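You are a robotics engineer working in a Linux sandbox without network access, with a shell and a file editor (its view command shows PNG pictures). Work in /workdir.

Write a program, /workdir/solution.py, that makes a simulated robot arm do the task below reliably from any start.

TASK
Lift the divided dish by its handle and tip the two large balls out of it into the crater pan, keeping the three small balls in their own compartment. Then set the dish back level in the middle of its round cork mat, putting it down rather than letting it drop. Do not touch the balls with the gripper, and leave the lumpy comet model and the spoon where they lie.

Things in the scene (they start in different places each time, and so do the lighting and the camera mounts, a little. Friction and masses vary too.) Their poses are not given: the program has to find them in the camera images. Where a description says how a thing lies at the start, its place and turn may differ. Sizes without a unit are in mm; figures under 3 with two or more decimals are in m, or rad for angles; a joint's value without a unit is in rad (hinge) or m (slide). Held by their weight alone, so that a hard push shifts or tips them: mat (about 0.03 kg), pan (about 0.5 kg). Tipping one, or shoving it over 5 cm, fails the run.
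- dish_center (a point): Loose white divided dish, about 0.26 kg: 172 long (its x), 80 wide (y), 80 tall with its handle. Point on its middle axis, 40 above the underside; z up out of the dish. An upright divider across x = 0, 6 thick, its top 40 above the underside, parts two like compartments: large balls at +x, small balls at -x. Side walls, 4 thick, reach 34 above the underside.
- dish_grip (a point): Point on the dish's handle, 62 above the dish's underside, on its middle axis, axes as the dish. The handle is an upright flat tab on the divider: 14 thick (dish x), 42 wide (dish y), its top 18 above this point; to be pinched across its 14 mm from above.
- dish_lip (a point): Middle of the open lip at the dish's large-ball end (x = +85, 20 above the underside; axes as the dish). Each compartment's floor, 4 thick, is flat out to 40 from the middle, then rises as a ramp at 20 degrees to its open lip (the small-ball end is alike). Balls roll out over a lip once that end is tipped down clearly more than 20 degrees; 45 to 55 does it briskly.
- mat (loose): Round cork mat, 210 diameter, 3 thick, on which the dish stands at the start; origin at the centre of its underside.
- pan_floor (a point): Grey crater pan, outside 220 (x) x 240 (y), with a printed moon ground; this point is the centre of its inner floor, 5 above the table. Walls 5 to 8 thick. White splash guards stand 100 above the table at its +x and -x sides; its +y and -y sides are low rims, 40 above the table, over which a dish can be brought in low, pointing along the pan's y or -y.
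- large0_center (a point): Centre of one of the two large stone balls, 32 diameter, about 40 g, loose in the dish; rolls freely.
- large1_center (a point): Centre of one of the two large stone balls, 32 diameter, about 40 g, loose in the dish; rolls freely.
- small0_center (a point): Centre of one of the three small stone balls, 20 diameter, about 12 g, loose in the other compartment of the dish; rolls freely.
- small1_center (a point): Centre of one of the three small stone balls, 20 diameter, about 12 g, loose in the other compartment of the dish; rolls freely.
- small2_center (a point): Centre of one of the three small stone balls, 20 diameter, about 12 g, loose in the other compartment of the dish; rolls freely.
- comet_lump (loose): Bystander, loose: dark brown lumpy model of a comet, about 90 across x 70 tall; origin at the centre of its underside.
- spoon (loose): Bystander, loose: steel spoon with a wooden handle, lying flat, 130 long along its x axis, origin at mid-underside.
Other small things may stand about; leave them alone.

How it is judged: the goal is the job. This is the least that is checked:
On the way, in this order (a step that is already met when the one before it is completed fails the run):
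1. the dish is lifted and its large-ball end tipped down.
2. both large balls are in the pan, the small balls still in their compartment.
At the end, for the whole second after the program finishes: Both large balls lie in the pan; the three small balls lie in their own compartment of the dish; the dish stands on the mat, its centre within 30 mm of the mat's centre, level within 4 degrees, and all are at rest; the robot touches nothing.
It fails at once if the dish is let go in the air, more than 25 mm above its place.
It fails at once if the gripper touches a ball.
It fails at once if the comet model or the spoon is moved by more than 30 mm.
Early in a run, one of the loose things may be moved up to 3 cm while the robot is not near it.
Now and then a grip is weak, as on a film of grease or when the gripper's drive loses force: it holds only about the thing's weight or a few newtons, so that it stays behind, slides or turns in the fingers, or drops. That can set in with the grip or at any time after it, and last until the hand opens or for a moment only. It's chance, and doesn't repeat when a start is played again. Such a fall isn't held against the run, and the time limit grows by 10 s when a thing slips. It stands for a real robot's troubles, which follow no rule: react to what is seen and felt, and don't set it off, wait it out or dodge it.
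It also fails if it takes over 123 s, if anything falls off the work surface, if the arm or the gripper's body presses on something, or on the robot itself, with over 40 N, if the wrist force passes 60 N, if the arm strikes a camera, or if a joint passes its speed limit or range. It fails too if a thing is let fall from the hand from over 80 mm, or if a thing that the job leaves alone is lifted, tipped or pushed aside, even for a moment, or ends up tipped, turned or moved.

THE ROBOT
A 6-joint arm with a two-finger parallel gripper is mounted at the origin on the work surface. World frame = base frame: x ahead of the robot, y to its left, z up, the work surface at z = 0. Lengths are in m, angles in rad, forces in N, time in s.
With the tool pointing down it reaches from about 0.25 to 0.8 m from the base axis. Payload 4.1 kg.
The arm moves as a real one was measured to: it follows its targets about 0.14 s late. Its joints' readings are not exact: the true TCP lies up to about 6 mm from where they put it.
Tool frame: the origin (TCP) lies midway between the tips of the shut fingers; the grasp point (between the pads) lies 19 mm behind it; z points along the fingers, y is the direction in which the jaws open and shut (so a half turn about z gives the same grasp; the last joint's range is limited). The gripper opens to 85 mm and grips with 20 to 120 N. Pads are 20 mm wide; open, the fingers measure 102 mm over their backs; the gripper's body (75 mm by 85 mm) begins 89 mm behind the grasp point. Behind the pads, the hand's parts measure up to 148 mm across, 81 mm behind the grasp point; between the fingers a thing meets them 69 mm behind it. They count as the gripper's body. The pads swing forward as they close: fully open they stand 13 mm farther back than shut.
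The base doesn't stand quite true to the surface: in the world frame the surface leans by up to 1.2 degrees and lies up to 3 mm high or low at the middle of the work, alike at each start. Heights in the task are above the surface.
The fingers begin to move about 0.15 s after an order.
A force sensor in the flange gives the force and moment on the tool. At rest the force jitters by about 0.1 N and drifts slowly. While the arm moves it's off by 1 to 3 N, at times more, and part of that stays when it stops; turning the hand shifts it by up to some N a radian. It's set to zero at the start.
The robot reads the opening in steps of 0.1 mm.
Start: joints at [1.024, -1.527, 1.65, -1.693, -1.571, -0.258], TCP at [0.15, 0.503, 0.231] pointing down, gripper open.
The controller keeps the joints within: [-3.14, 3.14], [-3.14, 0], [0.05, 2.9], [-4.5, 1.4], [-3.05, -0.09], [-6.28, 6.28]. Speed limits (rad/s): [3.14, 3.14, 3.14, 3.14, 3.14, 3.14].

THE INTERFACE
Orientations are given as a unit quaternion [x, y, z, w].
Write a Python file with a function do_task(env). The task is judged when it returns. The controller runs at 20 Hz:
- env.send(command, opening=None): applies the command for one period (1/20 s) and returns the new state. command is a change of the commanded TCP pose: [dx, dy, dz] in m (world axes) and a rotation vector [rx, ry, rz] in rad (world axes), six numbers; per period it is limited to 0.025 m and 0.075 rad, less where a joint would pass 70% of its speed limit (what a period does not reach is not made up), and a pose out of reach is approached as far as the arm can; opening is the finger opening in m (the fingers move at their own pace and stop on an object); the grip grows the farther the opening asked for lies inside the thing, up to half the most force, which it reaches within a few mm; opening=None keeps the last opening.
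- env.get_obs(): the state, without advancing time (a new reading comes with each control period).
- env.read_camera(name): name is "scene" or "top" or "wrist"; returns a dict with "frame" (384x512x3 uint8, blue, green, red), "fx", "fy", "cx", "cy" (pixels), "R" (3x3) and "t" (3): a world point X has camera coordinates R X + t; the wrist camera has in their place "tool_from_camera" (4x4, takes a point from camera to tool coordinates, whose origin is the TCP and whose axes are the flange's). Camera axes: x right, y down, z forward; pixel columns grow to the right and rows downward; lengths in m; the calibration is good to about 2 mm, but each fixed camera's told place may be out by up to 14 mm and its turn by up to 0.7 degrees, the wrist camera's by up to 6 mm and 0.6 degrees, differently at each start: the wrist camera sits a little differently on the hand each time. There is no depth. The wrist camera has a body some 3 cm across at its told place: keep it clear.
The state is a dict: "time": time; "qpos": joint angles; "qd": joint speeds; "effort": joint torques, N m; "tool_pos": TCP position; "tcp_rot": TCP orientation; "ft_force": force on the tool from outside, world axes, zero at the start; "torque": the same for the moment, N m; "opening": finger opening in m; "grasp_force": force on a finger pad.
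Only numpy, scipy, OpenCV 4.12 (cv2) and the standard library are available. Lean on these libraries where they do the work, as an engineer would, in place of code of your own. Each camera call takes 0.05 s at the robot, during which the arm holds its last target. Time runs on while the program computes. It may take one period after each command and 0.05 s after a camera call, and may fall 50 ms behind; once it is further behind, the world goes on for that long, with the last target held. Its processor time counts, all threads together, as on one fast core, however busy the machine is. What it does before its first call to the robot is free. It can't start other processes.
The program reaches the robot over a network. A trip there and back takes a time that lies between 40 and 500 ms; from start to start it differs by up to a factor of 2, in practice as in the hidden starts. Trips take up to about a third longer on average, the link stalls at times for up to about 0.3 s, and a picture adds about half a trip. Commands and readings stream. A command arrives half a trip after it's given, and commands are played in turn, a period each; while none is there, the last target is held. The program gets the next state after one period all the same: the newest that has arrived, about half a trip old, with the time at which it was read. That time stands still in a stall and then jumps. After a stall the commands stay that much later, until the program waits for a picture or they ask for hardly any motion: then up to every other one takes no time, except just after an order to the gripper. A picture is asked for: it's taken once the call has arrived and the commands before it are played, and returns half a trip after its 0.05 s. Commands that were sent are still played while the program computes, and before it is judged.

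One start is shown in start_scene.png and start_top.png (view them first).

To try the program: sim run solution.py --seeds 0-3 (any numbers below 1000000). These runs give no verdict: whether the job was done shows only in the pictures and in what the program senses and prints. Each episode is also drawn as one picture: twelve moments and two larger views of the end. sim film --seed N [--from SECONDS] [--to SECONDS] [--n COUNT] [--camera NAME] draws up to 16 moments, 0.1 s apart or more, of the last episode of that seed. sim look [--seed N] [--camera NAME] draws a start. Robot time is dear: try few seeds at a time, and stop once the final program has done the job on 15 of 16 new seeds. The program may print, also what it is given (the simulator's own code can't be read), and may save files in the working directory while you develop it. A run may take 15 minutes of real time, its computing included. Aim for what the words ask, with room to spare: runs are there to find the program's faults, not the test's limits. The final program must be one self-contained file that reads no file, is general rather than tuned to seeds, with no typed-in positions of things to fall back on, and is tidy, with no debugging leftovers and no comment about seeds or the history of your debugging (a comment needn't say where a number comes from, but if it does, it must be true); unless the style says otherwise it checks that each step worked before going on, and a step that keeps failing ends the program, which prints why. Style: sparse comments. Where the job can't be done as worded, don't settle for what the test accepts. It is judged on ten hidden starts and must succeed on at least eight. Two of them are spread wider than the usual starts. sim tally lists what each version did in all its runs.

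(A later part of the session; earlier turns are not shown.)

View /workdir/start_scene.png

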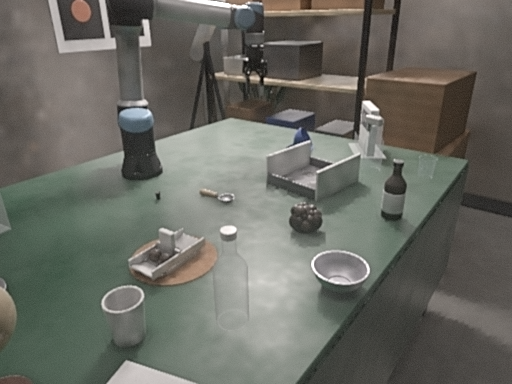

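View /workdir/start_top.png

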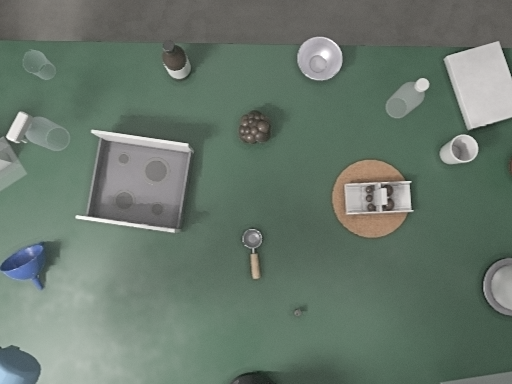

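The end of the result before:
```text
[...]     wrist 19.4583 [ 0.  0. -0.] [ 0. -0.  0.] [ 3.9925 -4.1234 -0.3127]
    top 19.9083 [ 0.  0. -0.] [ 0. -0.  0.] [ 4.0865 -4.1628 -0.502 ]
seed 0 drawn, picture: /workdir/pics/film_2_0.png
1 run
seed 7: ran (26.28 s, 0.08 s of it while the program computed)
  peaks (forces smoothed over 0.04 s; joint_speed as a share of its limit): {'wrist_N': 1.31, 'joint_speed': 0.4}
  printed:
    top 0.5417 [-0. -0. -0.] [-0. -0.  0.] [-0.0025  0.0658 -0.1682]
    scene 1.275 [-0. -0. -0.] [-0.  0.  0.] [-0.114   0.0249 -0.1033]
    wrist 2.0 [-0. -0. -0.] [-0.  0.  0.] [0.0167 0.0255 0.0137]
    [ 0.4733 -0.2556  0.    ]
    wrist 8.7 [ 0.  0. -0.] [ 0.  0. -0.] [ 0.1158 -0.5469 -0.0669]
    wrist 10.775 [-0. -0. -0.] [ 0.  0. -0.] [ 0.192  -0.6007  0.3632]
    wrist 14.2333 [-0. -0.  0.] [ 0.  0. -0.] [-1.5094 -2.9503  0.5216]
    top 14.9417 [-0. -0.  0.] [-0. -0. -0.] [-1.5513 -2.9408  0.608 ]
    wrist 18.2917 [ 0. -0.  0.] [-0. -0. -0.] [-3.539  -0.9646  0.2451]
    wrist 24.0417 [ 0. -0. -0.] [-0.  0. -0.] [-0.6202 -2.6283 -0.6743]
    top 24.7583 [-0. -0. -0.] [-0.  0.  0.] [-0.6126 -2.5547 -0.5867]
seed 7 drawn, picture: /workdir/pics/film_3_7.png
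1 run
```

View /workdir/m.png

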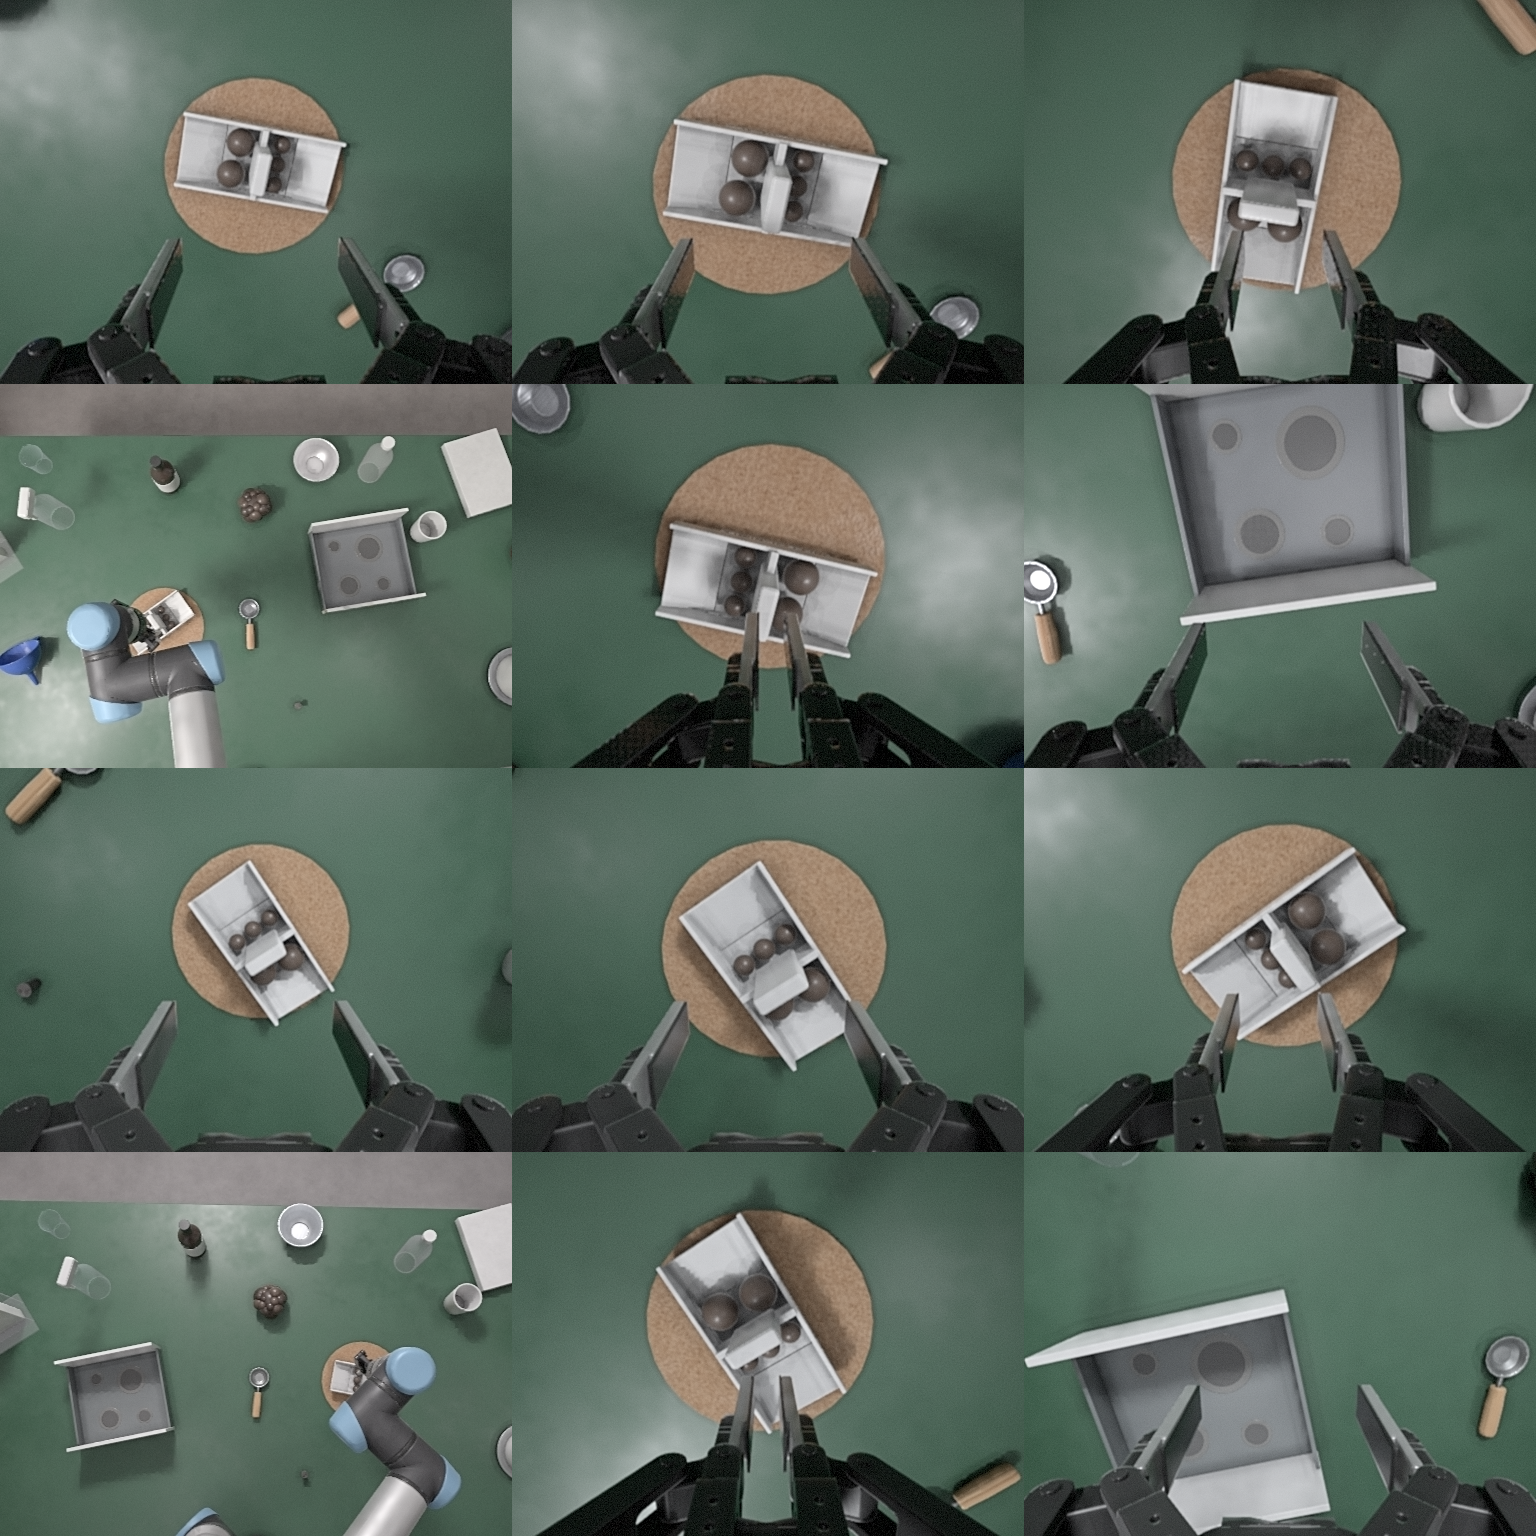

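```bash
cd /workdir; cat > vis.py <<'E'
import cv2
import numpy as np
from scipy.optimize import least_squares
from scipy.spatial.transform import Rotation as Rot

cv2.setNumThreads(1)
MM = 1e-3
EX, EY, EZ = np.eye(3)


def pose(p=(0, 0, 0), rotvec=(0, 0, 0)):
    T = np.eye(4)
    T[:3, :3] = Rot.from_rotvec(rotvec).as_matrix()
    T[:3, 3] = p
    return T


def apply(T, X):
    return X @ T[:3, :3].T + T[:3, 3]


def heading(T):
    return np.arctan2(T[1, 0], T[0, 0])


def lean(T):
    return np.arccos(np.clip(T[2, 2], -1, 1))


def tool_pose(obs):
    return pose(obs["tool_pos"], Rot.from_quat(obs["tcp_rot"]).as_rotvec())


class Model:
    """Points on a thing's edges, each with its tangent and the direction of its brighter side."""

    def __init__(self, channel, edges, boxes=(), spacing=6):
        self.channel = channel
        rows = []
        for a, b, bright in edges:
            a, b = np.array(a, float), np.array(b, float)
            length = np.linalg.norm(b - a)
            n = max(1, round(length / spacing))
            rows += [(MM * (a + (b - a) * (i + 0.5) / n), (b - a) / length, bright) for i in range(n)]
        self.points, self.tangents, self.bright = np.array(rows).transpose(1, 0, 2)
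        self.boxes = MM * np.array(boxes, float).reshape(-1, 2, 3)

    def hidden(self, X, eye):
        ray = (eye - X)[:, None, None, :] + 1e-9
        t = (self.boxes[None] - X[:, None, None, :]) / ray
        near, far = t.min(2).max(2), t.max(2).min(2)
        return (far > np.maximum(near, 0) + 3e-3).any(1)


def rectangle(x0, x1, y0, y1, z):
    return [((x0, y0, z), (x1, y0, z), EY), ((x0, y1, z), (x1, y1, z), -EY),
            ((x0, y0, z), (x0, y1, z), EX), ((x1, y0, z), (x1, y1, z), -EX)]


def ring(radius, z, n=72):
    u = [np.array([np.cos(a), np.sin(a), 0]) for a in np.linspace(0, 2 * np.pi, 2 * n + 1)]
    return [(radius * u[i] + z * EZ, radius * u[i + 2] + z * EZ, -u[i + 1]) for i in range(0, 2 * n, 2)]


DISH = Model("white",
             rectangle(-86, 86, 36, 40, 34) + rectangle(-86, 86, -40, -36, 34) + 2 * rectangle(-7, 7, -21, 21, 80)
             + 2 * [((s * 85.5, -36, 20), (s * 85.5, 36, 20), -s * EX) for s in (-1, 1)],
             [[(-86, 36, 0), (86, 40, 34)], [(-86, -40, 0), (86, -36, 34)],
              [(-3, -36, 0), (3, 36, 40)], [(-7, -21, 40), (7, 21, 80)]])
PAN = Model("white",
            rectangle(102, 110, -120, 120, 100) + rectangle(-110, -102, -120, 120, 100)
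            + [((-102, s * 120, 40), (102, s * 120, 40), -s * EY) for s in (-1, 1)],
            [[(102, -120, 0), (110, 120, 100)], [(-110, -120, 0), (-102, 120, 100)]], spacing=10)
MAT = Model("red", ring(105, 3), spacing=10)


class View:
    """One picture with the pose of its camera."""

    def __init__(self, shot, obs):
        self.frame = shot["frame"]
        self.focal = np.array([shot["fx"], shot["fy"]])
        self.centre = np.array([shot["cx"], shot["cy"]])
        if "R" in shot:
            self.told = np.linalg.inv(pose(shot["t"], Rot.from_matrix(shot["R"]).as_rotvec()))
        else:
            self.told = tool_pose(obs) @ shot["tool_from_camera"]
        self.camera = self.told
        bgr = self.frame.astype(np.float32)
        blur = lambda image, sigma: cv2.GaussianBlur(image, (0, 0), sigma)
        self.channels = {"white": blur(bgr.min(2), 0.7), "red": 2 * blur(bgr[..., 2] - bgr[..., 1], 1.0)}

    def pixels(self, X):
        return X[..., :2] / X[..., 2:] * self.focal + self.centre

    def project(self, X):
        return self.pixels(apply(np.linalg.inv(self.camera), X))

    def sample(self, image, uv):
        uv = uv.astype(np.float32)
        return cv2.remap(image, uv[..., 0], uv[..., 1], cv2.INTER_LINEAR, borderMode=cv2.BORDER_REPLICATE)

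    def inside(self, uv, margin=3):
        return ((uv > margin) & (uv < np.array(self.frame.shape[1::-1]) - 1 - margin)).all(-1)

    def outline(self, model, T):
        """The model's visible edge points, their pixels and their normals toward the bright side."""
        C = np.linalg.inv(self.camera) @ T
        uv = self.pixels(apply(C, model.points))
        along = self.pixels(apply(C, model.points + MM * model.tangents)) - uv
        bright = self.pixels(apply(C, model.points + MM * model.bright)) - uv
        normal = along[:, ::-1] * [1, -1] / np.linalg.norm(along, axis=1, keepdims=True)
        normal *= np.sign((normal * bright).sum(1, keepdims=True))
        seen = self.inside(uv) & ~model.hidden(model.points, np.linalg.inv(C)[:3, 3])
        return model.points[seen], uv[seen], normal[seen]

    def match(self, model, T, reach):
        """Pairs edge points with the image edge found along their normals within `reach` pixels."""
        X, uv, normal = self.outline(model, T)
        if len(X) == 0:
            return X, uv, normal, np.zeros(0)
        s = np.arange(-reach - 0.5, reach + 0.6, 0.25)
        profile = self.sample(self.channels[model.channel], uv[:, None] + s[None, :, None] * normal[:, None])
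        slope, s = profile[:, 4:] - profile[:, :-4], s[2:-2]
        best = (np.sqrt(np.maximum(slope, 0)) * np.exp(-0.3 * (s / reach) ** 2)).argmax(1)
        weight = np.clip((slope[np.arange(len(X)), best] - 2) / 10, 0, 1) * (np.abs(s[best]) < reach - 0.1)
        return X, uv + s[best, None] * normal, normal, weight

    def support(self, model, T):
        """Share of the model's visible edges that the picture bears out."""
        weight = self.match(model, T, 1.5)[3]
        return weight.sum() / max(len(weight), 0.6 * len(model.points))


def search(view, model, low, high, step, turns, keep=5):
    """The best distinct poses from a grid of places (corners low, high) and turns (poses at the origin)."""
    grid = np.stack(np.meshgrid(*[np.arange(a, b + 1e-6, step) for a, b in zip(low, high)]), -1).reshape(-1, 3)
    middle = grid.mean(0)
    to_camera = np.linalg.inv(view.camera)
    origins = apply(to_camera, grid).astype(np.float32)
    slack = max(1, round(0.6 * step * view.focal[0] / origins[:, 2].mean()))
    gx, gy = [cv2.Sobel(view.channels[model.channel], cv2.CV_32F, *d) / 8 for d in ((1, 0), (0, 1))]
    size = np.hypot(gx, gy) + 1e-3
    maps = []
    for a in np.arange(16) * np.pi / 8:
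        response = np.clip((gx * np.cos(a) + gy * np.sin(a)) / size, 0, 1) ** 6 * size / (size + 8)
        response = cv2.dilate(response.astype(np.float32), np.ones((2 * slack + 1,) * 2, np.uint8))
        maps.append(cv2.blur(response, (3, 3)))
    thin = max(1, len(model.points) // 60)
    scores = np.zeros((len(turns), len(grid)), np.float32)
    for row, turn in zip(scores, turns):
        X, _, normal = view.outline(model, pose(middle) @ turn)
        bins = np.round(np.arctan2(normal[:, 1], normal[:, 0]) * 8 / np.pi).astype(int) % 16
        for offset, k in zip(apply(turn, X[::thin]) @ to_camera[:3, :3].T, bins[::thin]):
            uv = view.pixels(origins + offset.astype(np.float32)).astype(np.float32)
            row += cv2.remap(maps[k], uv[None], None, cv2.INTER_NEAREST)[0]
    found = []
    for _ in range(keep):
        i, j = np.unravel_index(scores.argmax(), scores.shape)
        found.append(pose(grid[j]) @ turns[i])
        scores[max(i - 1, 0):i + 2, np.linalg.norm(grid - grid[j], axis=1) < 2.5 * step] = -1
    return found


def fit(views, model, T0, spread, reaches=(6, 4, 2.5, 2), mount_spread=None):
    """Refines a pose on the edges; `spread` is its prior in the thing's own axes (m, rad).

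    With `mount_spread`, the error of the camera's told pose is fitted as well and stored in the views.
    """
    sigma = np.array(spread if mount_spread is None else spread + mount_spread)
    x = np.zeros(len(sigma))
    thing = lambda x: T0 @ pose(x[:3] * sigma[:3], x[3:6] * sigma[3:6])
    mount = lambda x: pose(x[6:9] * sigma[6:9], x[9:] * sigma[9:])
    camera = lambda view, x: view.camera if mount_spread is None else view.told @ mount(x)

    def residuals(x):
        errors = []
        for view, (X, uv, normal, weight) in zip(views, matches):
            seen = view.pixels(apply(np.linalg.inv(camera(view, x)) @ thing(x), X))
            errors.append(weight * ((seen - uv) * normal).sum(1))
        errors = np.concatenate(errors) / (0.3 * reach)
        return np.r_[np.sign(errors) * np.sqrt(np.log1p(errors ** 2)), 2 * x]

    for reach in reaches:
        matches = [view.match(model, thing(x), reach) for view in views]
        x = least_squares(residuals, x, method="lm", max_nfev=6 * (len(x) + 1), ftol=1e-3).x
        for view in views:
            view.camera = camera(view, x)
    return thing(x)


def locate(view, model, low, high, step, turns, spread):
    fits = [fit([view], model, T, spread) for T in search(view, model, low, high, step, turns)]
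    return max(((view.support(model, T), T) for T in fits), key=lambda pair: pair[0])


def yaws(step):
    return [pose(rotvec=a * EZ) for a in np.radians(np.arange(0, 180, step))]
E
cat > t1.py <<'E'
from vis import *
import pickle,time,glob
np.set_printoptions(precision=4,suppress=True)
def draw(v,items,k=1):
    im=cv2.resize(v.frame,None,fx=k,fy=k,interpolation=cv2.INTER_CUBIC)
    for m,T in items:
        for u in v.outline(m,T)[1]: cv2.circle(im,tuple(np.round((u+.5)*k-.5).astype(int).tolist()),1 if k>1 else 0,(0,0,255),-1)
    return im
FLAT=[.03,.03,1e-4,1e-3,1e-3,.2]
if __name__=='__main__':
  top=pickle.load(open('data/probe.pkl','rb'))['top']
  ims=[]
  for f in ['pics/look_%d.png'%i for i in [4]+list(range(6,17))]:
    v=View(dict(top,frame=cv2.imread(f)),None)
    t=time.process_time()
    sm,M=locate(v,MAT,(.2,-.6,0),(.85,.6,0),.008,[pose()],FLAT)
    sp,P=locate(v,PAN,(.2,-.6,0),(.85,.6,0),.01,yaws(5),FLAT)
    sd,D=locate(v,DISH,M[:3,3]-[.06,.06,-.003],M[:3,3]+[.06,.06,.003],.004,yaws(4),FLAT)
    print(round(sm,2),round(sp,2),round(sd,2),M[:2,3],P[:2,3],np.degrees(heading(P)).round(),D[:2,3]-M[:2,3],time.process_time()-t)
    ims.append(draw(v,[(MAT,M),(PAN,P),(DISH,D)]))
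  cv2.imwrite('m.png',np.vstack([np.hstack(ims[i:i+3]) for i in range(0,12,3)]))
E
OMP_NUM_THREADS=1 OPENBLAS_NUM_THREADS=1 python t1.py
```

View /workdir/m.png

```text
0.98 0.99 0.94 [0.4393 0.2352] [ 0.5963 -0.2669] 9.0 [0.014  0.0085] 0.9797136
0.97 0.98 0.89 [ 0.5264 -0.1852] [0.4651 0.1869] 177.0 [-0.0138  0.0005] 0.971803127
1.0 1.0 0.93 [0.3862 0.2975] [ 0.5161 -0.2094] 161.0 [ 0.0056 -0.0002] 1.001118027
0.98 1.0 0.99 [ 0.5776 -0.3317] [0.4218 0.29  ] 164.0 [-0.0101 -0.0041] 0.9833265710000005
0.99 0.85 0.96 [0.6372 0.1104] [ 0.6066 -0.1577] 165.0 [0.0047 0.0098] 1.0259229679999997
0.95 1.0 0.97 [ 0.4066 -0.2045] [0.6102 0.2822] 162.0 [ 0.0156 -0.0006] 0.990820168
0.99 0.97 0.95 [0.553  0.2526] [ 0.496  -0.2284] -8.0 [-0.0098 -0.0146] 1.2152992519999994
0.99 0.96 0.95 [ 0.4693 -0.2852] [0.4543 0.3508] 11.0 [-0.0006 -0.0046] 1.4486570620000006
1.0 0.99 0.97 [0.5044 0.1729] [ 0.5106 -0.2803] 172.0 [-0.0013 -0.0097] 1.4426525350000006
1.0 1.0 0.98 [ 0.5686 -0.1757] [0.5155 0.2553] 17.0 [-0.0002 -0.0002] 1.4711201769999995
0.93 1.0 0.95 [0.6142 0.132 ] [ 0.4796 -0.256 ] 11.0 [0.0137 0.004 ] 1.5010541709999998
1.0 1.0 0.96 [0.463  0.1145] [ 0.4018 -0.317 ] 165.0 [ 0.0045 -0.0038] 1.412345127
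```

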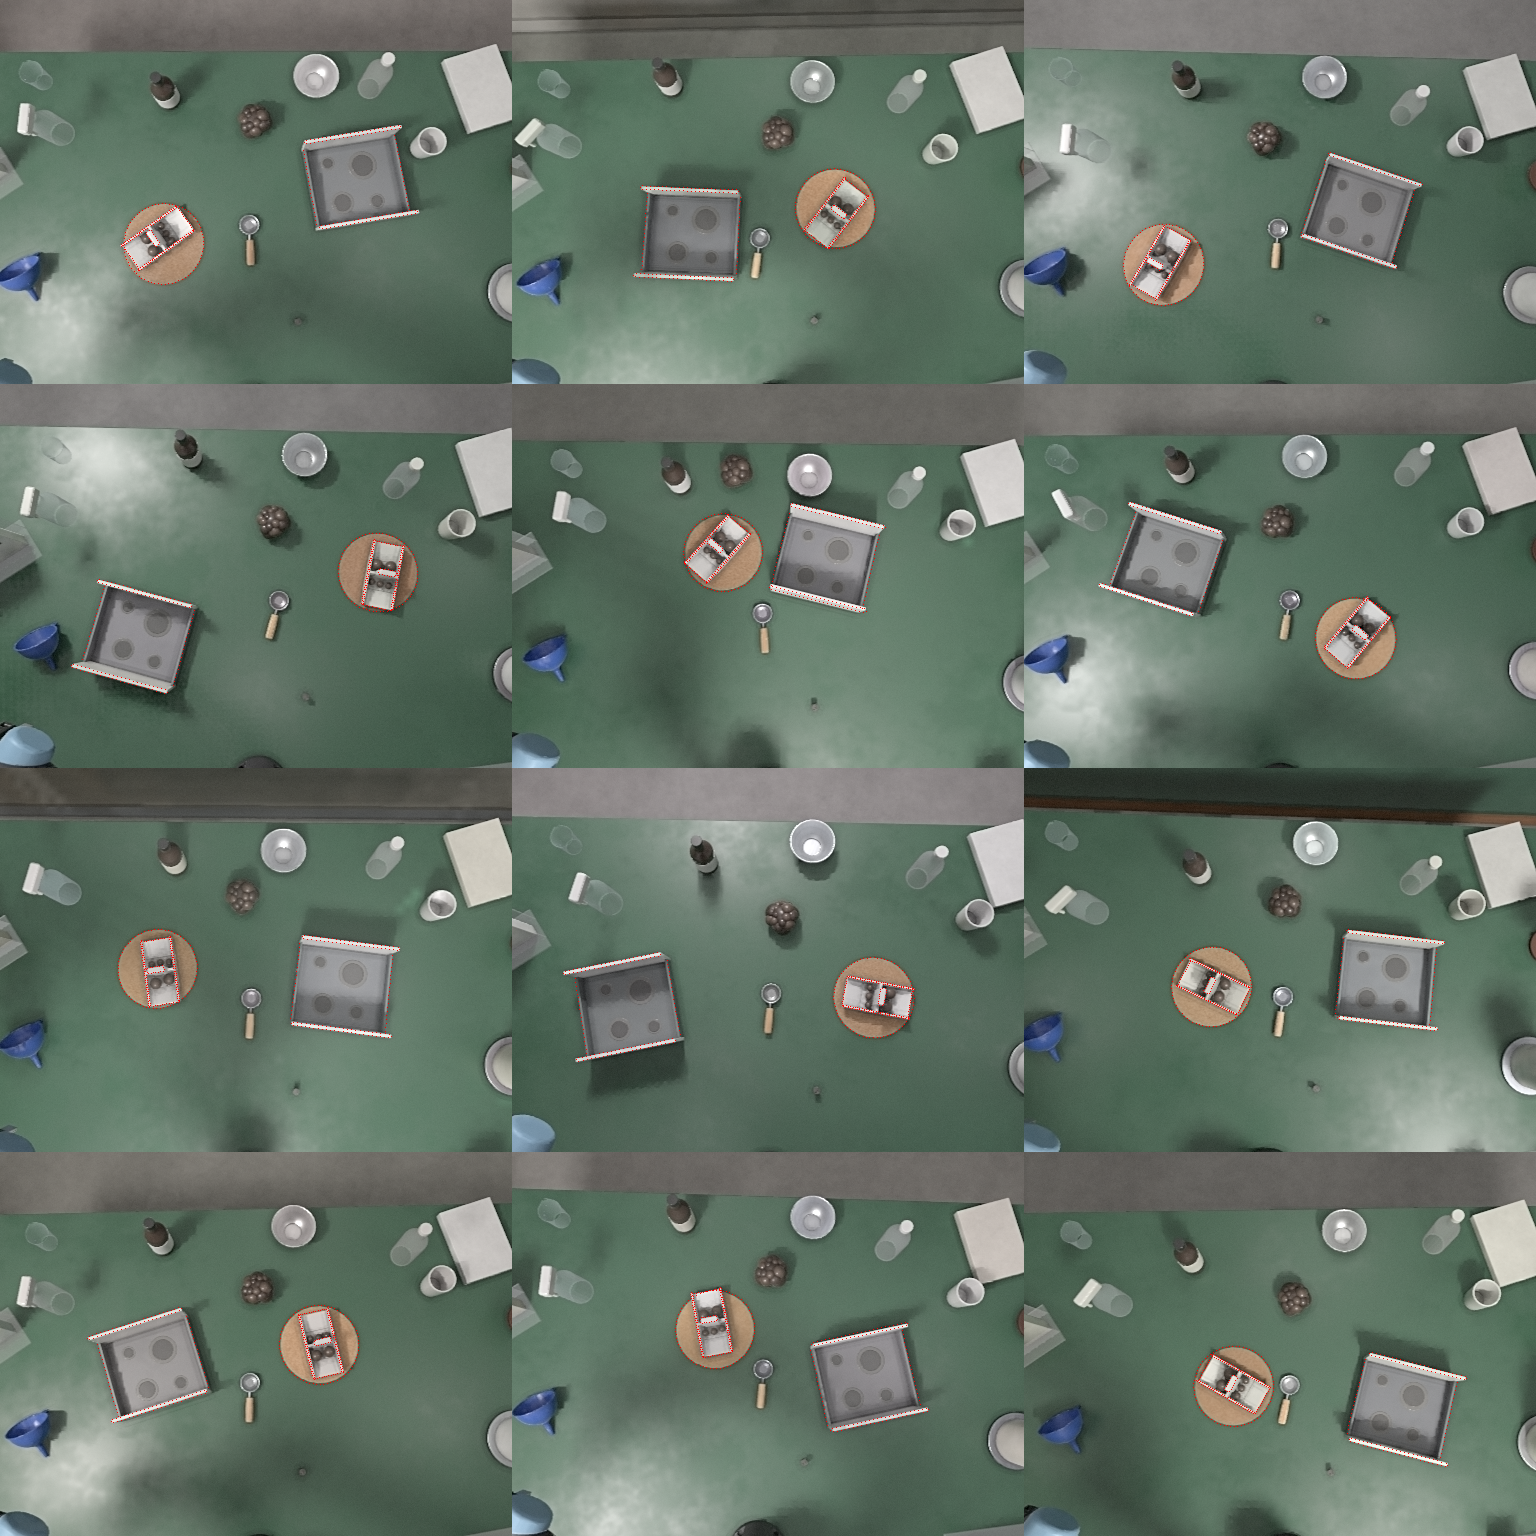

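```bash
cd /workdir; cat > t2.py <<'E'
from t1 import *
ims=[]
FREE=[.02,.02,.01,.03,.03,.1]
for g in (0,1):
  s,l=pickle.load(open(f'data/g{g}.pkl','rb'))
  v=View(s[0],None)
  sm,M=locate(v,MAT,(.2,-.6,0),(.85,.6,0),.008,[pose()],FLAT)
  sp,P=locate(v,PAN,(.2,-.6,0),(.85,.6,0),.01,yaws(5),FLAT)
  sd,D=locate(v,DISH,M[:3,3]-[.06,.06,-.003],M[:3,3]+[.06,.06,.003],.004,yaws(4),FLAT)
  print('top',M[:3,3],D[:3,3],P[:3,3])
  vs=[View(s[i],s[i]['obs']) for i in (3,4,5,7)]
  for v in vs:
    t=time.process_time()
    sd,D1=locate(v,DISH,D[:3,3]-[.045,.045,.008],D[:3,3]+[.045,.045,.008],.004,yaws(4),FREE)
    sm,M1=locate(v,MAT,M[:3,3]-[.045,.045,0],M[:3,3]+[.045,.045,0],.004,[pose()],FREE)
    print(round(sd,2),D1[:3,3],D1[:3,2],heading(D1),round(sm,2),M1[:3,3],time.process_time()-t)
  for sub in ([0,1,2,3],[1,3],[0,3],[1,2],[2,3],[0,1,2,3]):
    ws=[vs[i] for i in sub]
    for w in vs: w.camera=w.told
    t=time.process_time()
    D2=fit(ws,DISH,D1,FREE,(14,10,6,4,2.5,2),[.003]*3+[.006]*3)
    m=np.linalg.inv(ws[0].told)@ws[0].camera
    print(sub,D2[:3,3],D2[:3,2],[round(w.support(DISH,D2),2) for w in ws],m[:3,3],Rot.from_matrix(m[:3,:3]).as_rotvec(),time.process_time()-t)
  for w in vs[1:]:
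    c=w.project(D2[:3,3]).astype(int)*3
    ims.append(draw(w,[(DISH,D2)],3)[max(0,c[1]-330):,c[0]-350:c[0]+350][:720])
  v=View(s[8],s[8]['obs']); v.camera=v.told@m
  sp,P1=locate(v,PAN,P[:3,3]-[.045,.045,.008],P[:3,3]+[.045,.045,.008],.004,[pose(rotvec=(heading(P)+a)*EZ) for a in (-.04,0,.04)],FREE)
  print('pan',sp,P1[:3,3])
cv2.imwrite('m.png',np.vstack([np.hstack(ims[i:i+3]) for i in range(0,6,3)]))
E
export OMP_NUM_THREADS=1 OPENBLAS_NUM_THREADS=1; python t2.py
```

View /workdir/m.png

```text
top [0.439 0.235 0.   ] [0.4532 0.2437 0.003 ] [ 0.5964 -0.2671  0.    ]
0.97 [0.4439 0.2397 0.0138] [ 0.0097 -0.0178  0.9998] 2.18110193967453 0.98 [0.4297 0.2308 0.0084] 0.4577610350000001
0.94 [0.4443 0.239  0.0129] [ 0.0084 -0.0187  0.9998] 2.1809310291834962 0.88 [0.43   0.2303 0.0083] 0.4474082439999998
0.94 [0.443  0.2417 0.0126] [ 0.0074 -0.0221  0.9997] 2.1800350242078657 0.87 [0.429  0.2335 0.0085] 0.5532108140000003
0.91 [0.4456 0.2428 0.0126] [ 0.0025 -0.0123  0.9999] 2.178217486419979 0.82 [0.4321 0.2348 0.0084] 0.4362406689999996
[0, 1, 2, 3] [0.4449 0.2409 0.0127] [ 0.0077 -0.0162  0.9998] [np.float32(0.98), np.float32(0.93), np.float32(0.95), np.float32(0.9)] [-0.0024 -0.0015 -0.0004] [0.001  0.0053 0.0024] 0.07338037399999964
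[1, 3] [0.445  0.2408 0.0128] [ 0.0069 -0.0155  0.9999] [np.float32(0.93), np.float32(0.89)] [-0.0017 -0.0017 -0.0005] [0.0001 0.0029 0.0014] 0.04035644500000002
[0, 3] [0.4448 0.241  0.0129] [ 0.0062 -0.0158  0.9999] [np.float32(0.97), np.float32(0.89)] [-0.0014 -0.0017 -0.0005] [0.0001 0.0027 0.0013] 0.041460046000000084
[1, 2] [0.4448 0.2409 0.0125] [ 0.0076 -0.0218  0.9997] [np.float32(0.93), np.float32(0.94)] [-0.0007 -0.0012 -0.0003] [ 0.0018 -0.0007  0.    ] 0.043254373000000346
[2, 3] [0.4449 0.2407 0.0123] [ 0.0093 -0.0148  0.9998] [np.float32(0.94), np.float32(0.88)] [-0.0019 -0.0008 -0.0003] [0.0038 0.0033 0.0016] 0.039539457999999694
[0, 1, 2, 3] [0.4449 0.2409 0.0127] [ 0.0077 -0.0162  0.9998] [np.float32(0.98), np.float32(0.93), np.float32(0.95), np.float32(0.9)] [-0.0024 -0.0015 -0.0004] [0.001  0.0053 0.0024] 0.07394956600000002
pan 0.9898427 [ 0.5933 -0.2892  0.0033]
top [ 0.4728 -0.2653 -0.    ] [ 0.4712 -0.2705  0.003 ] [0.4264 0.3708 0.    ]
0.99 [ 0.4718 -0.2695  0.0077] [0.0215 0.0004 0.9998] 1.3936476254752395 0.95 [ 0.4739 -0.2646  0.0035] 0.43489685499999986
0.91 [ 0.4716 -0.2689  0.0071] [0.0215 0.0019 0.9998] 1.3931547265427182 0.85 [ 0.4736 -0.2639  0.0031] 0.44506159300000014
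0.92 [ 0.473  -0.2697  0.0072] [ 0.0225 -0.0099  0.9997] 1.3920750795969117 0.89 [ 0.4748 -0.2635  0.003 ] 0.44125450500000074
0.93 [ 0.473  -0.2709  0.0066] [-0.0018 -0.014   0.9999] 1.392500509253155 0.87 [ 0.4747 -0.2649  0.0026] 0.43899157600000027
[0, 1, 2, 3] [ 0.472  -0.2699  0.0067] [ 0.0189 -0.0072  0.9998] [np.float32(0.99), np.float32(0.91), np.float32(0.92), np.float32(0.92)] [0.0023 0.0023 0.0007] [ 0.0061 -0.0042 -0.002 ] 0.06279135299999972
[1, 3] [ 0.4722 -0.2699  0.0064] [ 0.0112 -0.0053  0.9999] [np.float32(0.91), np.float32(0.92)] [0.0014 0.0027 0.0008] [ 0.0075 -0.001  -0.0008] 0.03813337299999997
[0, 3] [ 0.4724 -0.27    0.0066] [ 0.0113 -0.0065  0.9999] [np.float32(0.99), np.float32(0.92)] [0.0012 0.0025 0.0007] [ 0.0066 -0.0011 -0.0007] 0.036955252999999466
[1, 2] [ 0.4718 -0.27    0.0066] [ 0.0202 -0.003   0.9998] [np.float32(0.92), np.float32(0.92)] [0.0007 0.002  0.0006] [0.0049 0.0012 0.0001] 0.03700193799999951
[2, 3] [ 0.4724 -0.27    0.0068] [ 0.0045 -0.0093  0.9999] [np.float32(0.92), np.float32(0.93)] [0.0018 0.0011 0.0004] [ 0.0022 -0.0028 -0.0014] 0.037342918000000225
[0, 1, 2, 3] [ 0.472  -0.2699  0.0067] [ 0.0189 -0.0072  0.9998] [np.float32(0.99), np.float32(0.91), np.float32(0.92), np.float32(0.92)] [0.0023 0.0023 0.0007] [ 0.0061 -0.0042 -0.002 ] 0.06326078800000001
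pan 0.7882147 [0.4195 0.3692 0.0123]
```

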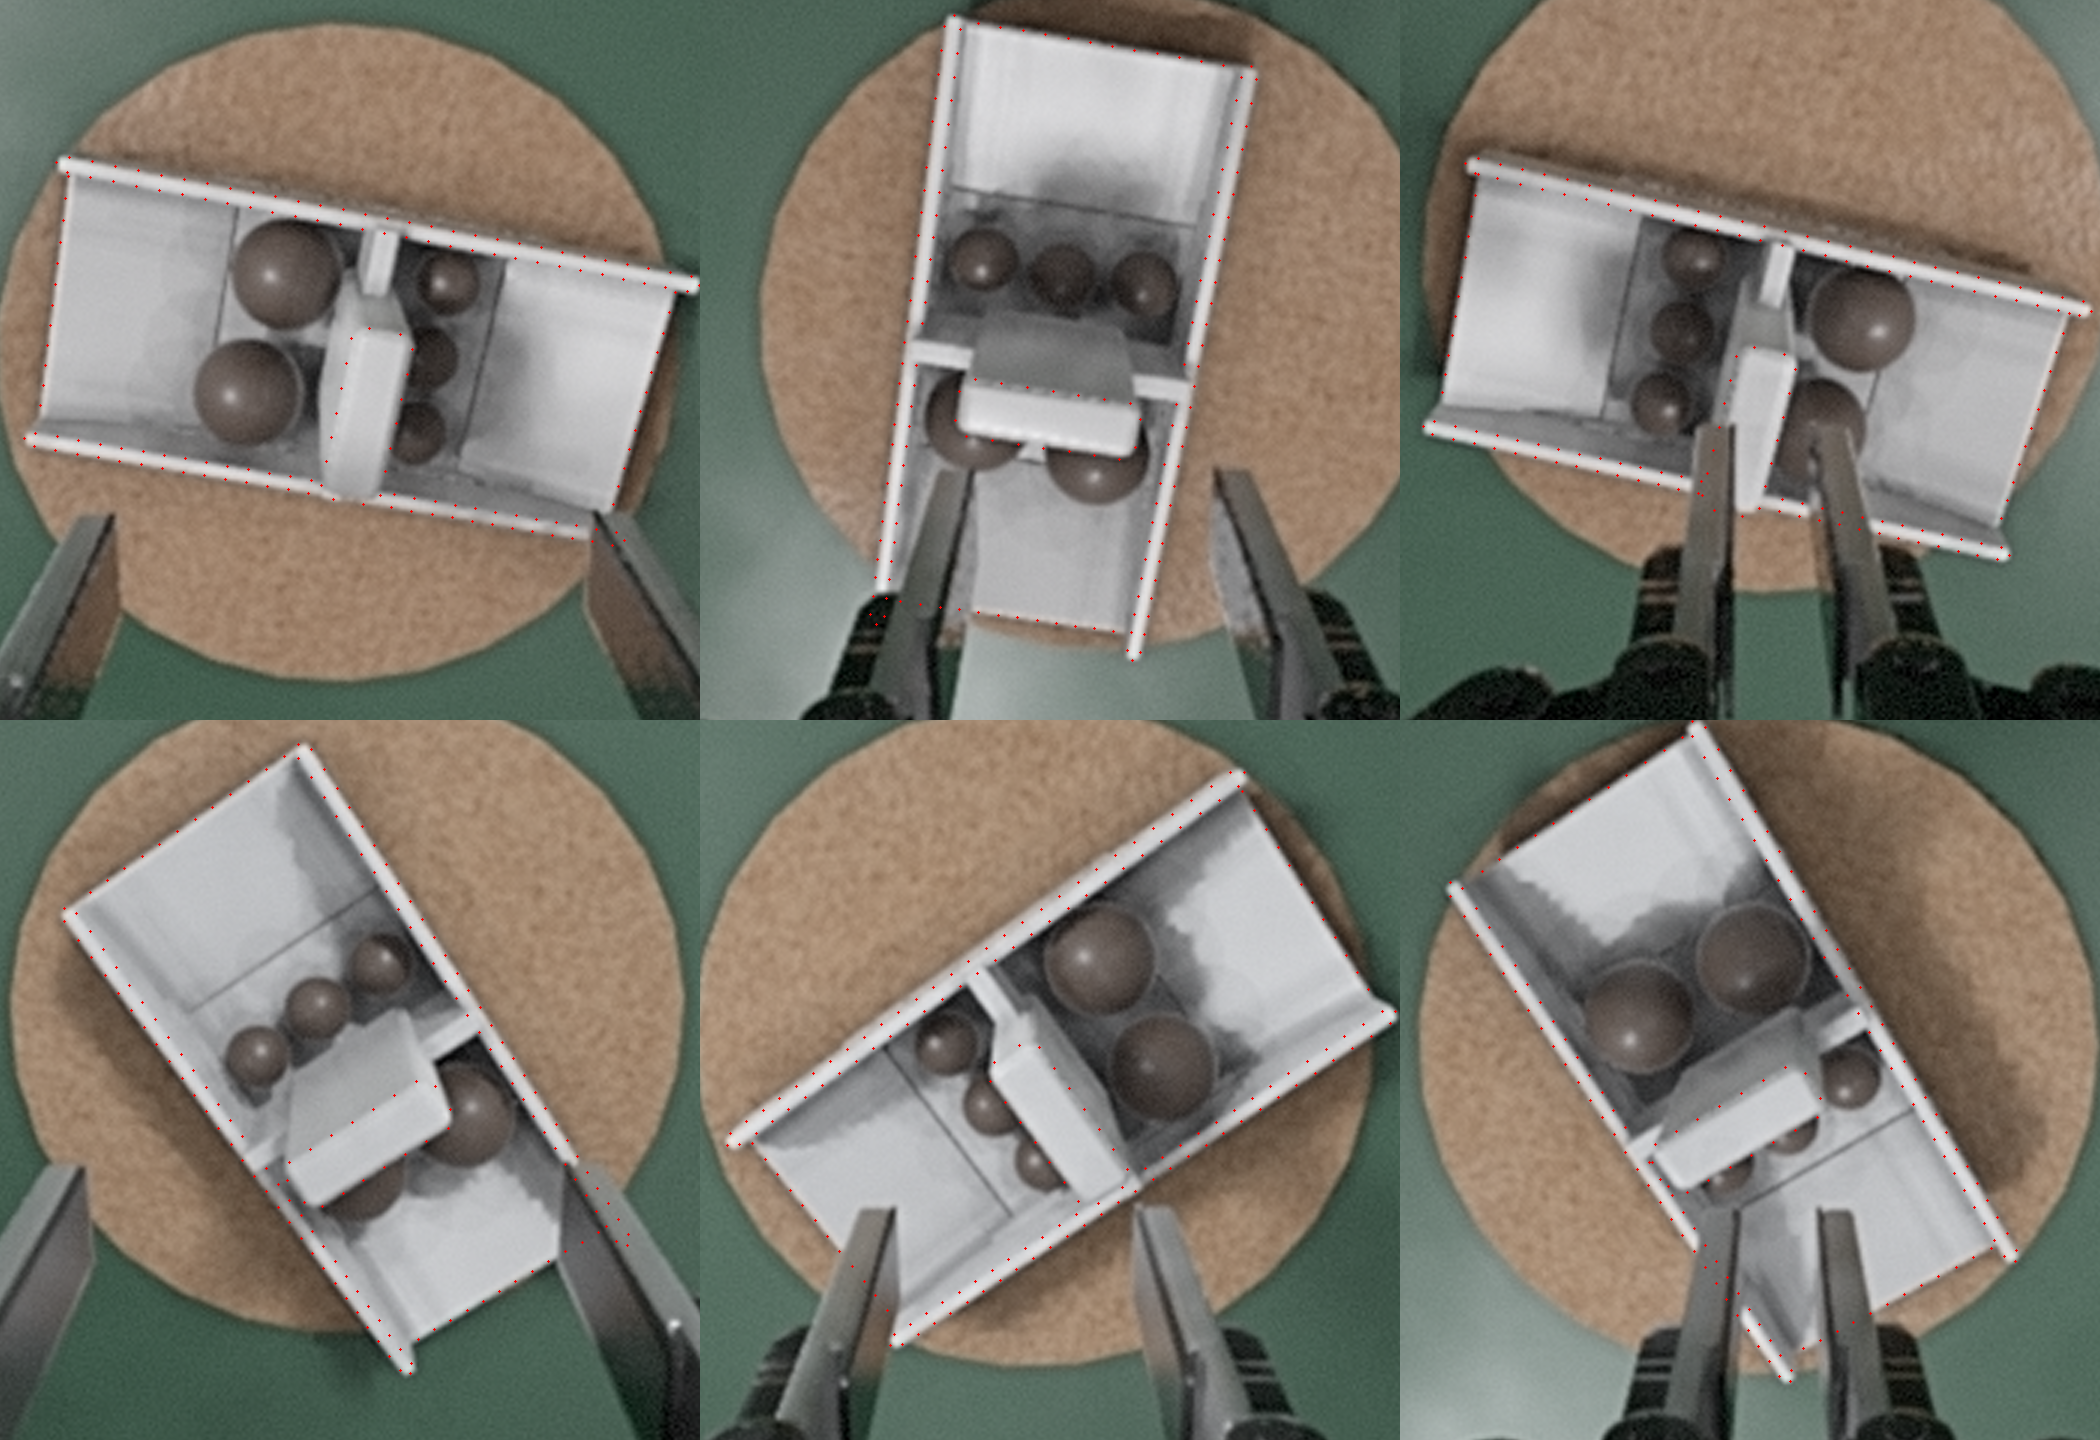

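```bash
cd /workdir; cat > t3.py <<'E'
from t1 import *
ims=[]
for g in (0,1):
  s,l=pickle.load(open(f'data/g{g}.pkl','rb'))
  for i in (3,7,8):
    f=cv2.GaussianBlur(s[i]['frame'].astype(np.float32),(0,0),1.2)
    c=(f[...,2]-f[...,1])/(f[...,2]+f[...,1]+10)
    ims.append(cv2.applyColorMap(np.clip(128+c*1600,0,255).astype(np.uint8),cv2.COLORMAP_JET))
cv2.imwrite('m.png',np.vstack([np.hstack(ims[i:i+3]) for i in range(0,6,3)]))
# kinematics of the pour
def fk(q):
    d=[.1625,0,0,.1333,.0997,.0996+.208];a=[0,-.425,-.3922,0,0,0];al=[np.pi/2,0,0,np.pi/2,-np.pi/2,0]
    T=pose(rotvec=np.pi*EZ);Ts=[]
    for i in range(6):
        T=T@pose([0,0,d[i]],q[i]*EZ)@pose([a[i],0,0],al[i]*EX);Ts.append(T)
    return Ts
q0=np.array([1.0239,-1.5271,1.6496,-1.6932,-1.5708,-.2581]);print(fk(q0)[-1])
for x in (.33,.5,.68):
 for y in (-.4,-.15,.15,.4):
  for a in (-.5,.5):
    h=-np.sign(y)*np.pi/2+a
    q=q0.copy();q[0]=np.arctan2(y,x);q[5]=0;qs=[]
    for t in np.radians(np.arange(0,51,5)):
        D=pose([x,y,0],h*EZ)@pose([-.118+.172*np.cos(t),0,.068-.043*t/.87],t*EY)@pose([-.086,0,0])
        T=D@pose([0,0,.05],np.sign(y)*np.pi/2*EZ)@pose(rotvec=np.pi*EX)
        r=least_squares(lambda q:(fk(q)[-1]-T)[:3].ravel(),q);q=r.x;qs.append(q)
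    F=fk(q)
    print(x,y,a,round(r.cost,5),q.round(2),'rate',np.abs(np.diff(qs,axis=0)).max().round(2)/.087//.1/10,'w1',F[3][:3,3].round(2),'fa',F[2][:3,3].round(2))
E
python t3.py
```

View /workdir/m.png

```text
[[ 0.9586 -0.2848 -0.      0.1501]
 [-0.2848 -0.9586 -0.0001  0.5028]
 [-0.      0.0001 -1.      0.2316]
 [ 0.      0.      0.      1.    ]]
0.33 -0.4 -0.5 0.0 [-0.74 -1.34  2.15 -2.66 -2.41 -1.94] rate 1.0 w1 [ 0.36 -0.15  0.29] fa [ 0.27 -0.25  0.29]
0.33 -0.4 0.5 0.0 [-1.19 -1.51  2.57 -3.5  -1.48 -3.22] rate 2.4 w1 [ 0.2  -0.15  0.24] fa [ 0.08 -0.2   0.24]
0.33 -0.15 -0.5 0.0 [-0.23 -1.56  2.21 -1.91 -2.4  -1.17] rate 1.0 w1 [0.34 0.06 0.35] fa [ 0.31 -0.07  0.35]
0.33 -0.15 0.5 0.0 [-0.46 -1.82  2.79 -3.32 -2.03 -2.72] rate 2.8 w1 [0.16 0.07 0.25] fa [ 0.11 -0.05  0.25]
0.33 0.15 -0.5 0.0 [-0.77 -2.27  2.63 -1.62 -0.74 -1.97] rate 1.6 w1 [0.16 0.03 0.35] fa [ 0.07 -0.07  0.35]
0.33 0.15 0.5 0.0 [-0.39 -1.57  2.1  -1.35 -1.07 -2.67] rate 1.0 w1 [ 0.36 -0.01  0.39] fa [ 0.31 -0.13  0.39]
0.33 0.4 -0.5 0.0 [ 0.31 -1.57  2.58 -3.3  -1.02 -0.54] rate 2.1 w1 [0.16 0.19 0.26] fa [0.2  0.06 0.26]
0.33 0.4 0.5 0.0 [ 0.18 -1.45  2.07 -1.84 -0.76 -2.04] rate 1.0 w1 [0.34 0.2  0.36] fa [0.36 0.07 0.36]
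0.5 -0.4 -0.5 0.0 [-0.55 -1.08  1.68 -2.24 -2.44 -1.65] rate 1.0 w1 [ 0.52 -0.16  0.31] fa [ 0.45 -0.28  0.31]
0.5 -0.4 0.5 0.0 [-0.79 -1.24  2.19 -3.37 -1.78 -2.96] rate 2.0 w1 [ 0.35 -0.17  0.25] fa [ 0.26 -0.26  0.25]
0.5 -0.15 -0.5 0.0 [-0.16 -1.19  1.73 -1.73 -2.38 -1.07] rate 1.0 w1 [0.51 0.05 0.36] fa [ 0.49 -0.08  0.36]
0.5 -0.15 0.5 0.0 [-0.25 -1.39  2.35 -3.22 -2.17 -2.54] rate 1.9 w1 [0.32 0.05 0.26] fa [ 0.29 -0.07  0.26]
0.5 0.15 -0.5 0.0 [-0.43 -1.57  2.35 -2.43 -0.7  -1.46] rate 1.0 w1 [0.31 0.01 0.31] fa [ 0.25 -0.12  0.31]
0.5 0.15 0.5 0.0 [-0.28 -1.19  1.64 -1.33 -1.   -2.57] rate 0.9 w1 [ 0.53 -0.01  0.38] fa [ 0.49 -0.14  0.38]
0.5 0.4 -0.5 0.0 [ 0.2  -1.3   2.21 -3.14 -0.94 -0.66] rate 1.8 w1 [0.32 0.2  0.26] fa [0.35 0.07 0.26]
0.5 0.4 0.5 0.0 [ 0.13 -1.12  1.61 -1.66 -0.77 -2.11] rate 1.0 w1 [0.51 0.2  0.36] fa [0.53 0.07 0.36]
0.68 -0.4 -0.5 0.0 [-0.43 -0.71  0.99 -1.78 -2.44 -1.47] rate 1.0 w1 [ 0.69 -0.17  0.33] fa [ 0.64 -0.29  0.33]
0.68 -0.4 0.5 0.0 [-0.57 -0.96  1.7  -3.11 -1.95 -2.81] rate 1.8 w1 [ 0.52 -0.18  0.25] fa [ 0.45 -0.29  0.25]
0.68 -0.15 -0.5 0.0 [-0.13 -0.79  1.05 -1.42 -2.36 -1.02] rate 1.0 w1 [0.69 0.05 0.36] fa [ 0.67 -0.09  0.36]
0.68 -0.15 0.5 0.0 [-0.17 -1.07  1.84 -2.98 -2.21 -2.46] rate 1.6 w1 [0.5  0.05 0.26] fa [ 0.48 -0.08  0.26]
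0.68 0.15 -0.5 0.0 [-0.29 -1.16  1.87 -2.52 -0.72 -1.26] rate 1.0 w1 [ 0.49 -0.01  0.3 ] fa [ 0.45 -0.14  0.3 ]
0.68 0.15 0.5 0.0 [-0.22 -0.76  0.95 -1.1  -0.95 -2.51] rate 1.0 w1 [ 0.7  -0.02  0.38] fa [ 0.68 -0.15  0.38]
0.68 0.4 -0.5 0.0 [ 0.14 -1.01  1.73 -2.91 -0.91 -0.71] rate 1.8 w1 [0.5  0.2  0.26] fa [0.52 0.07 0.26]
0.68 0.4 0.5 0.0 [ 0.1  -0.7   0.9  -1.33 -0.79 -2.15] rate 1.0 w1 [0.69 0.21 0.36] fa [0.7  0.07 0.36]
```

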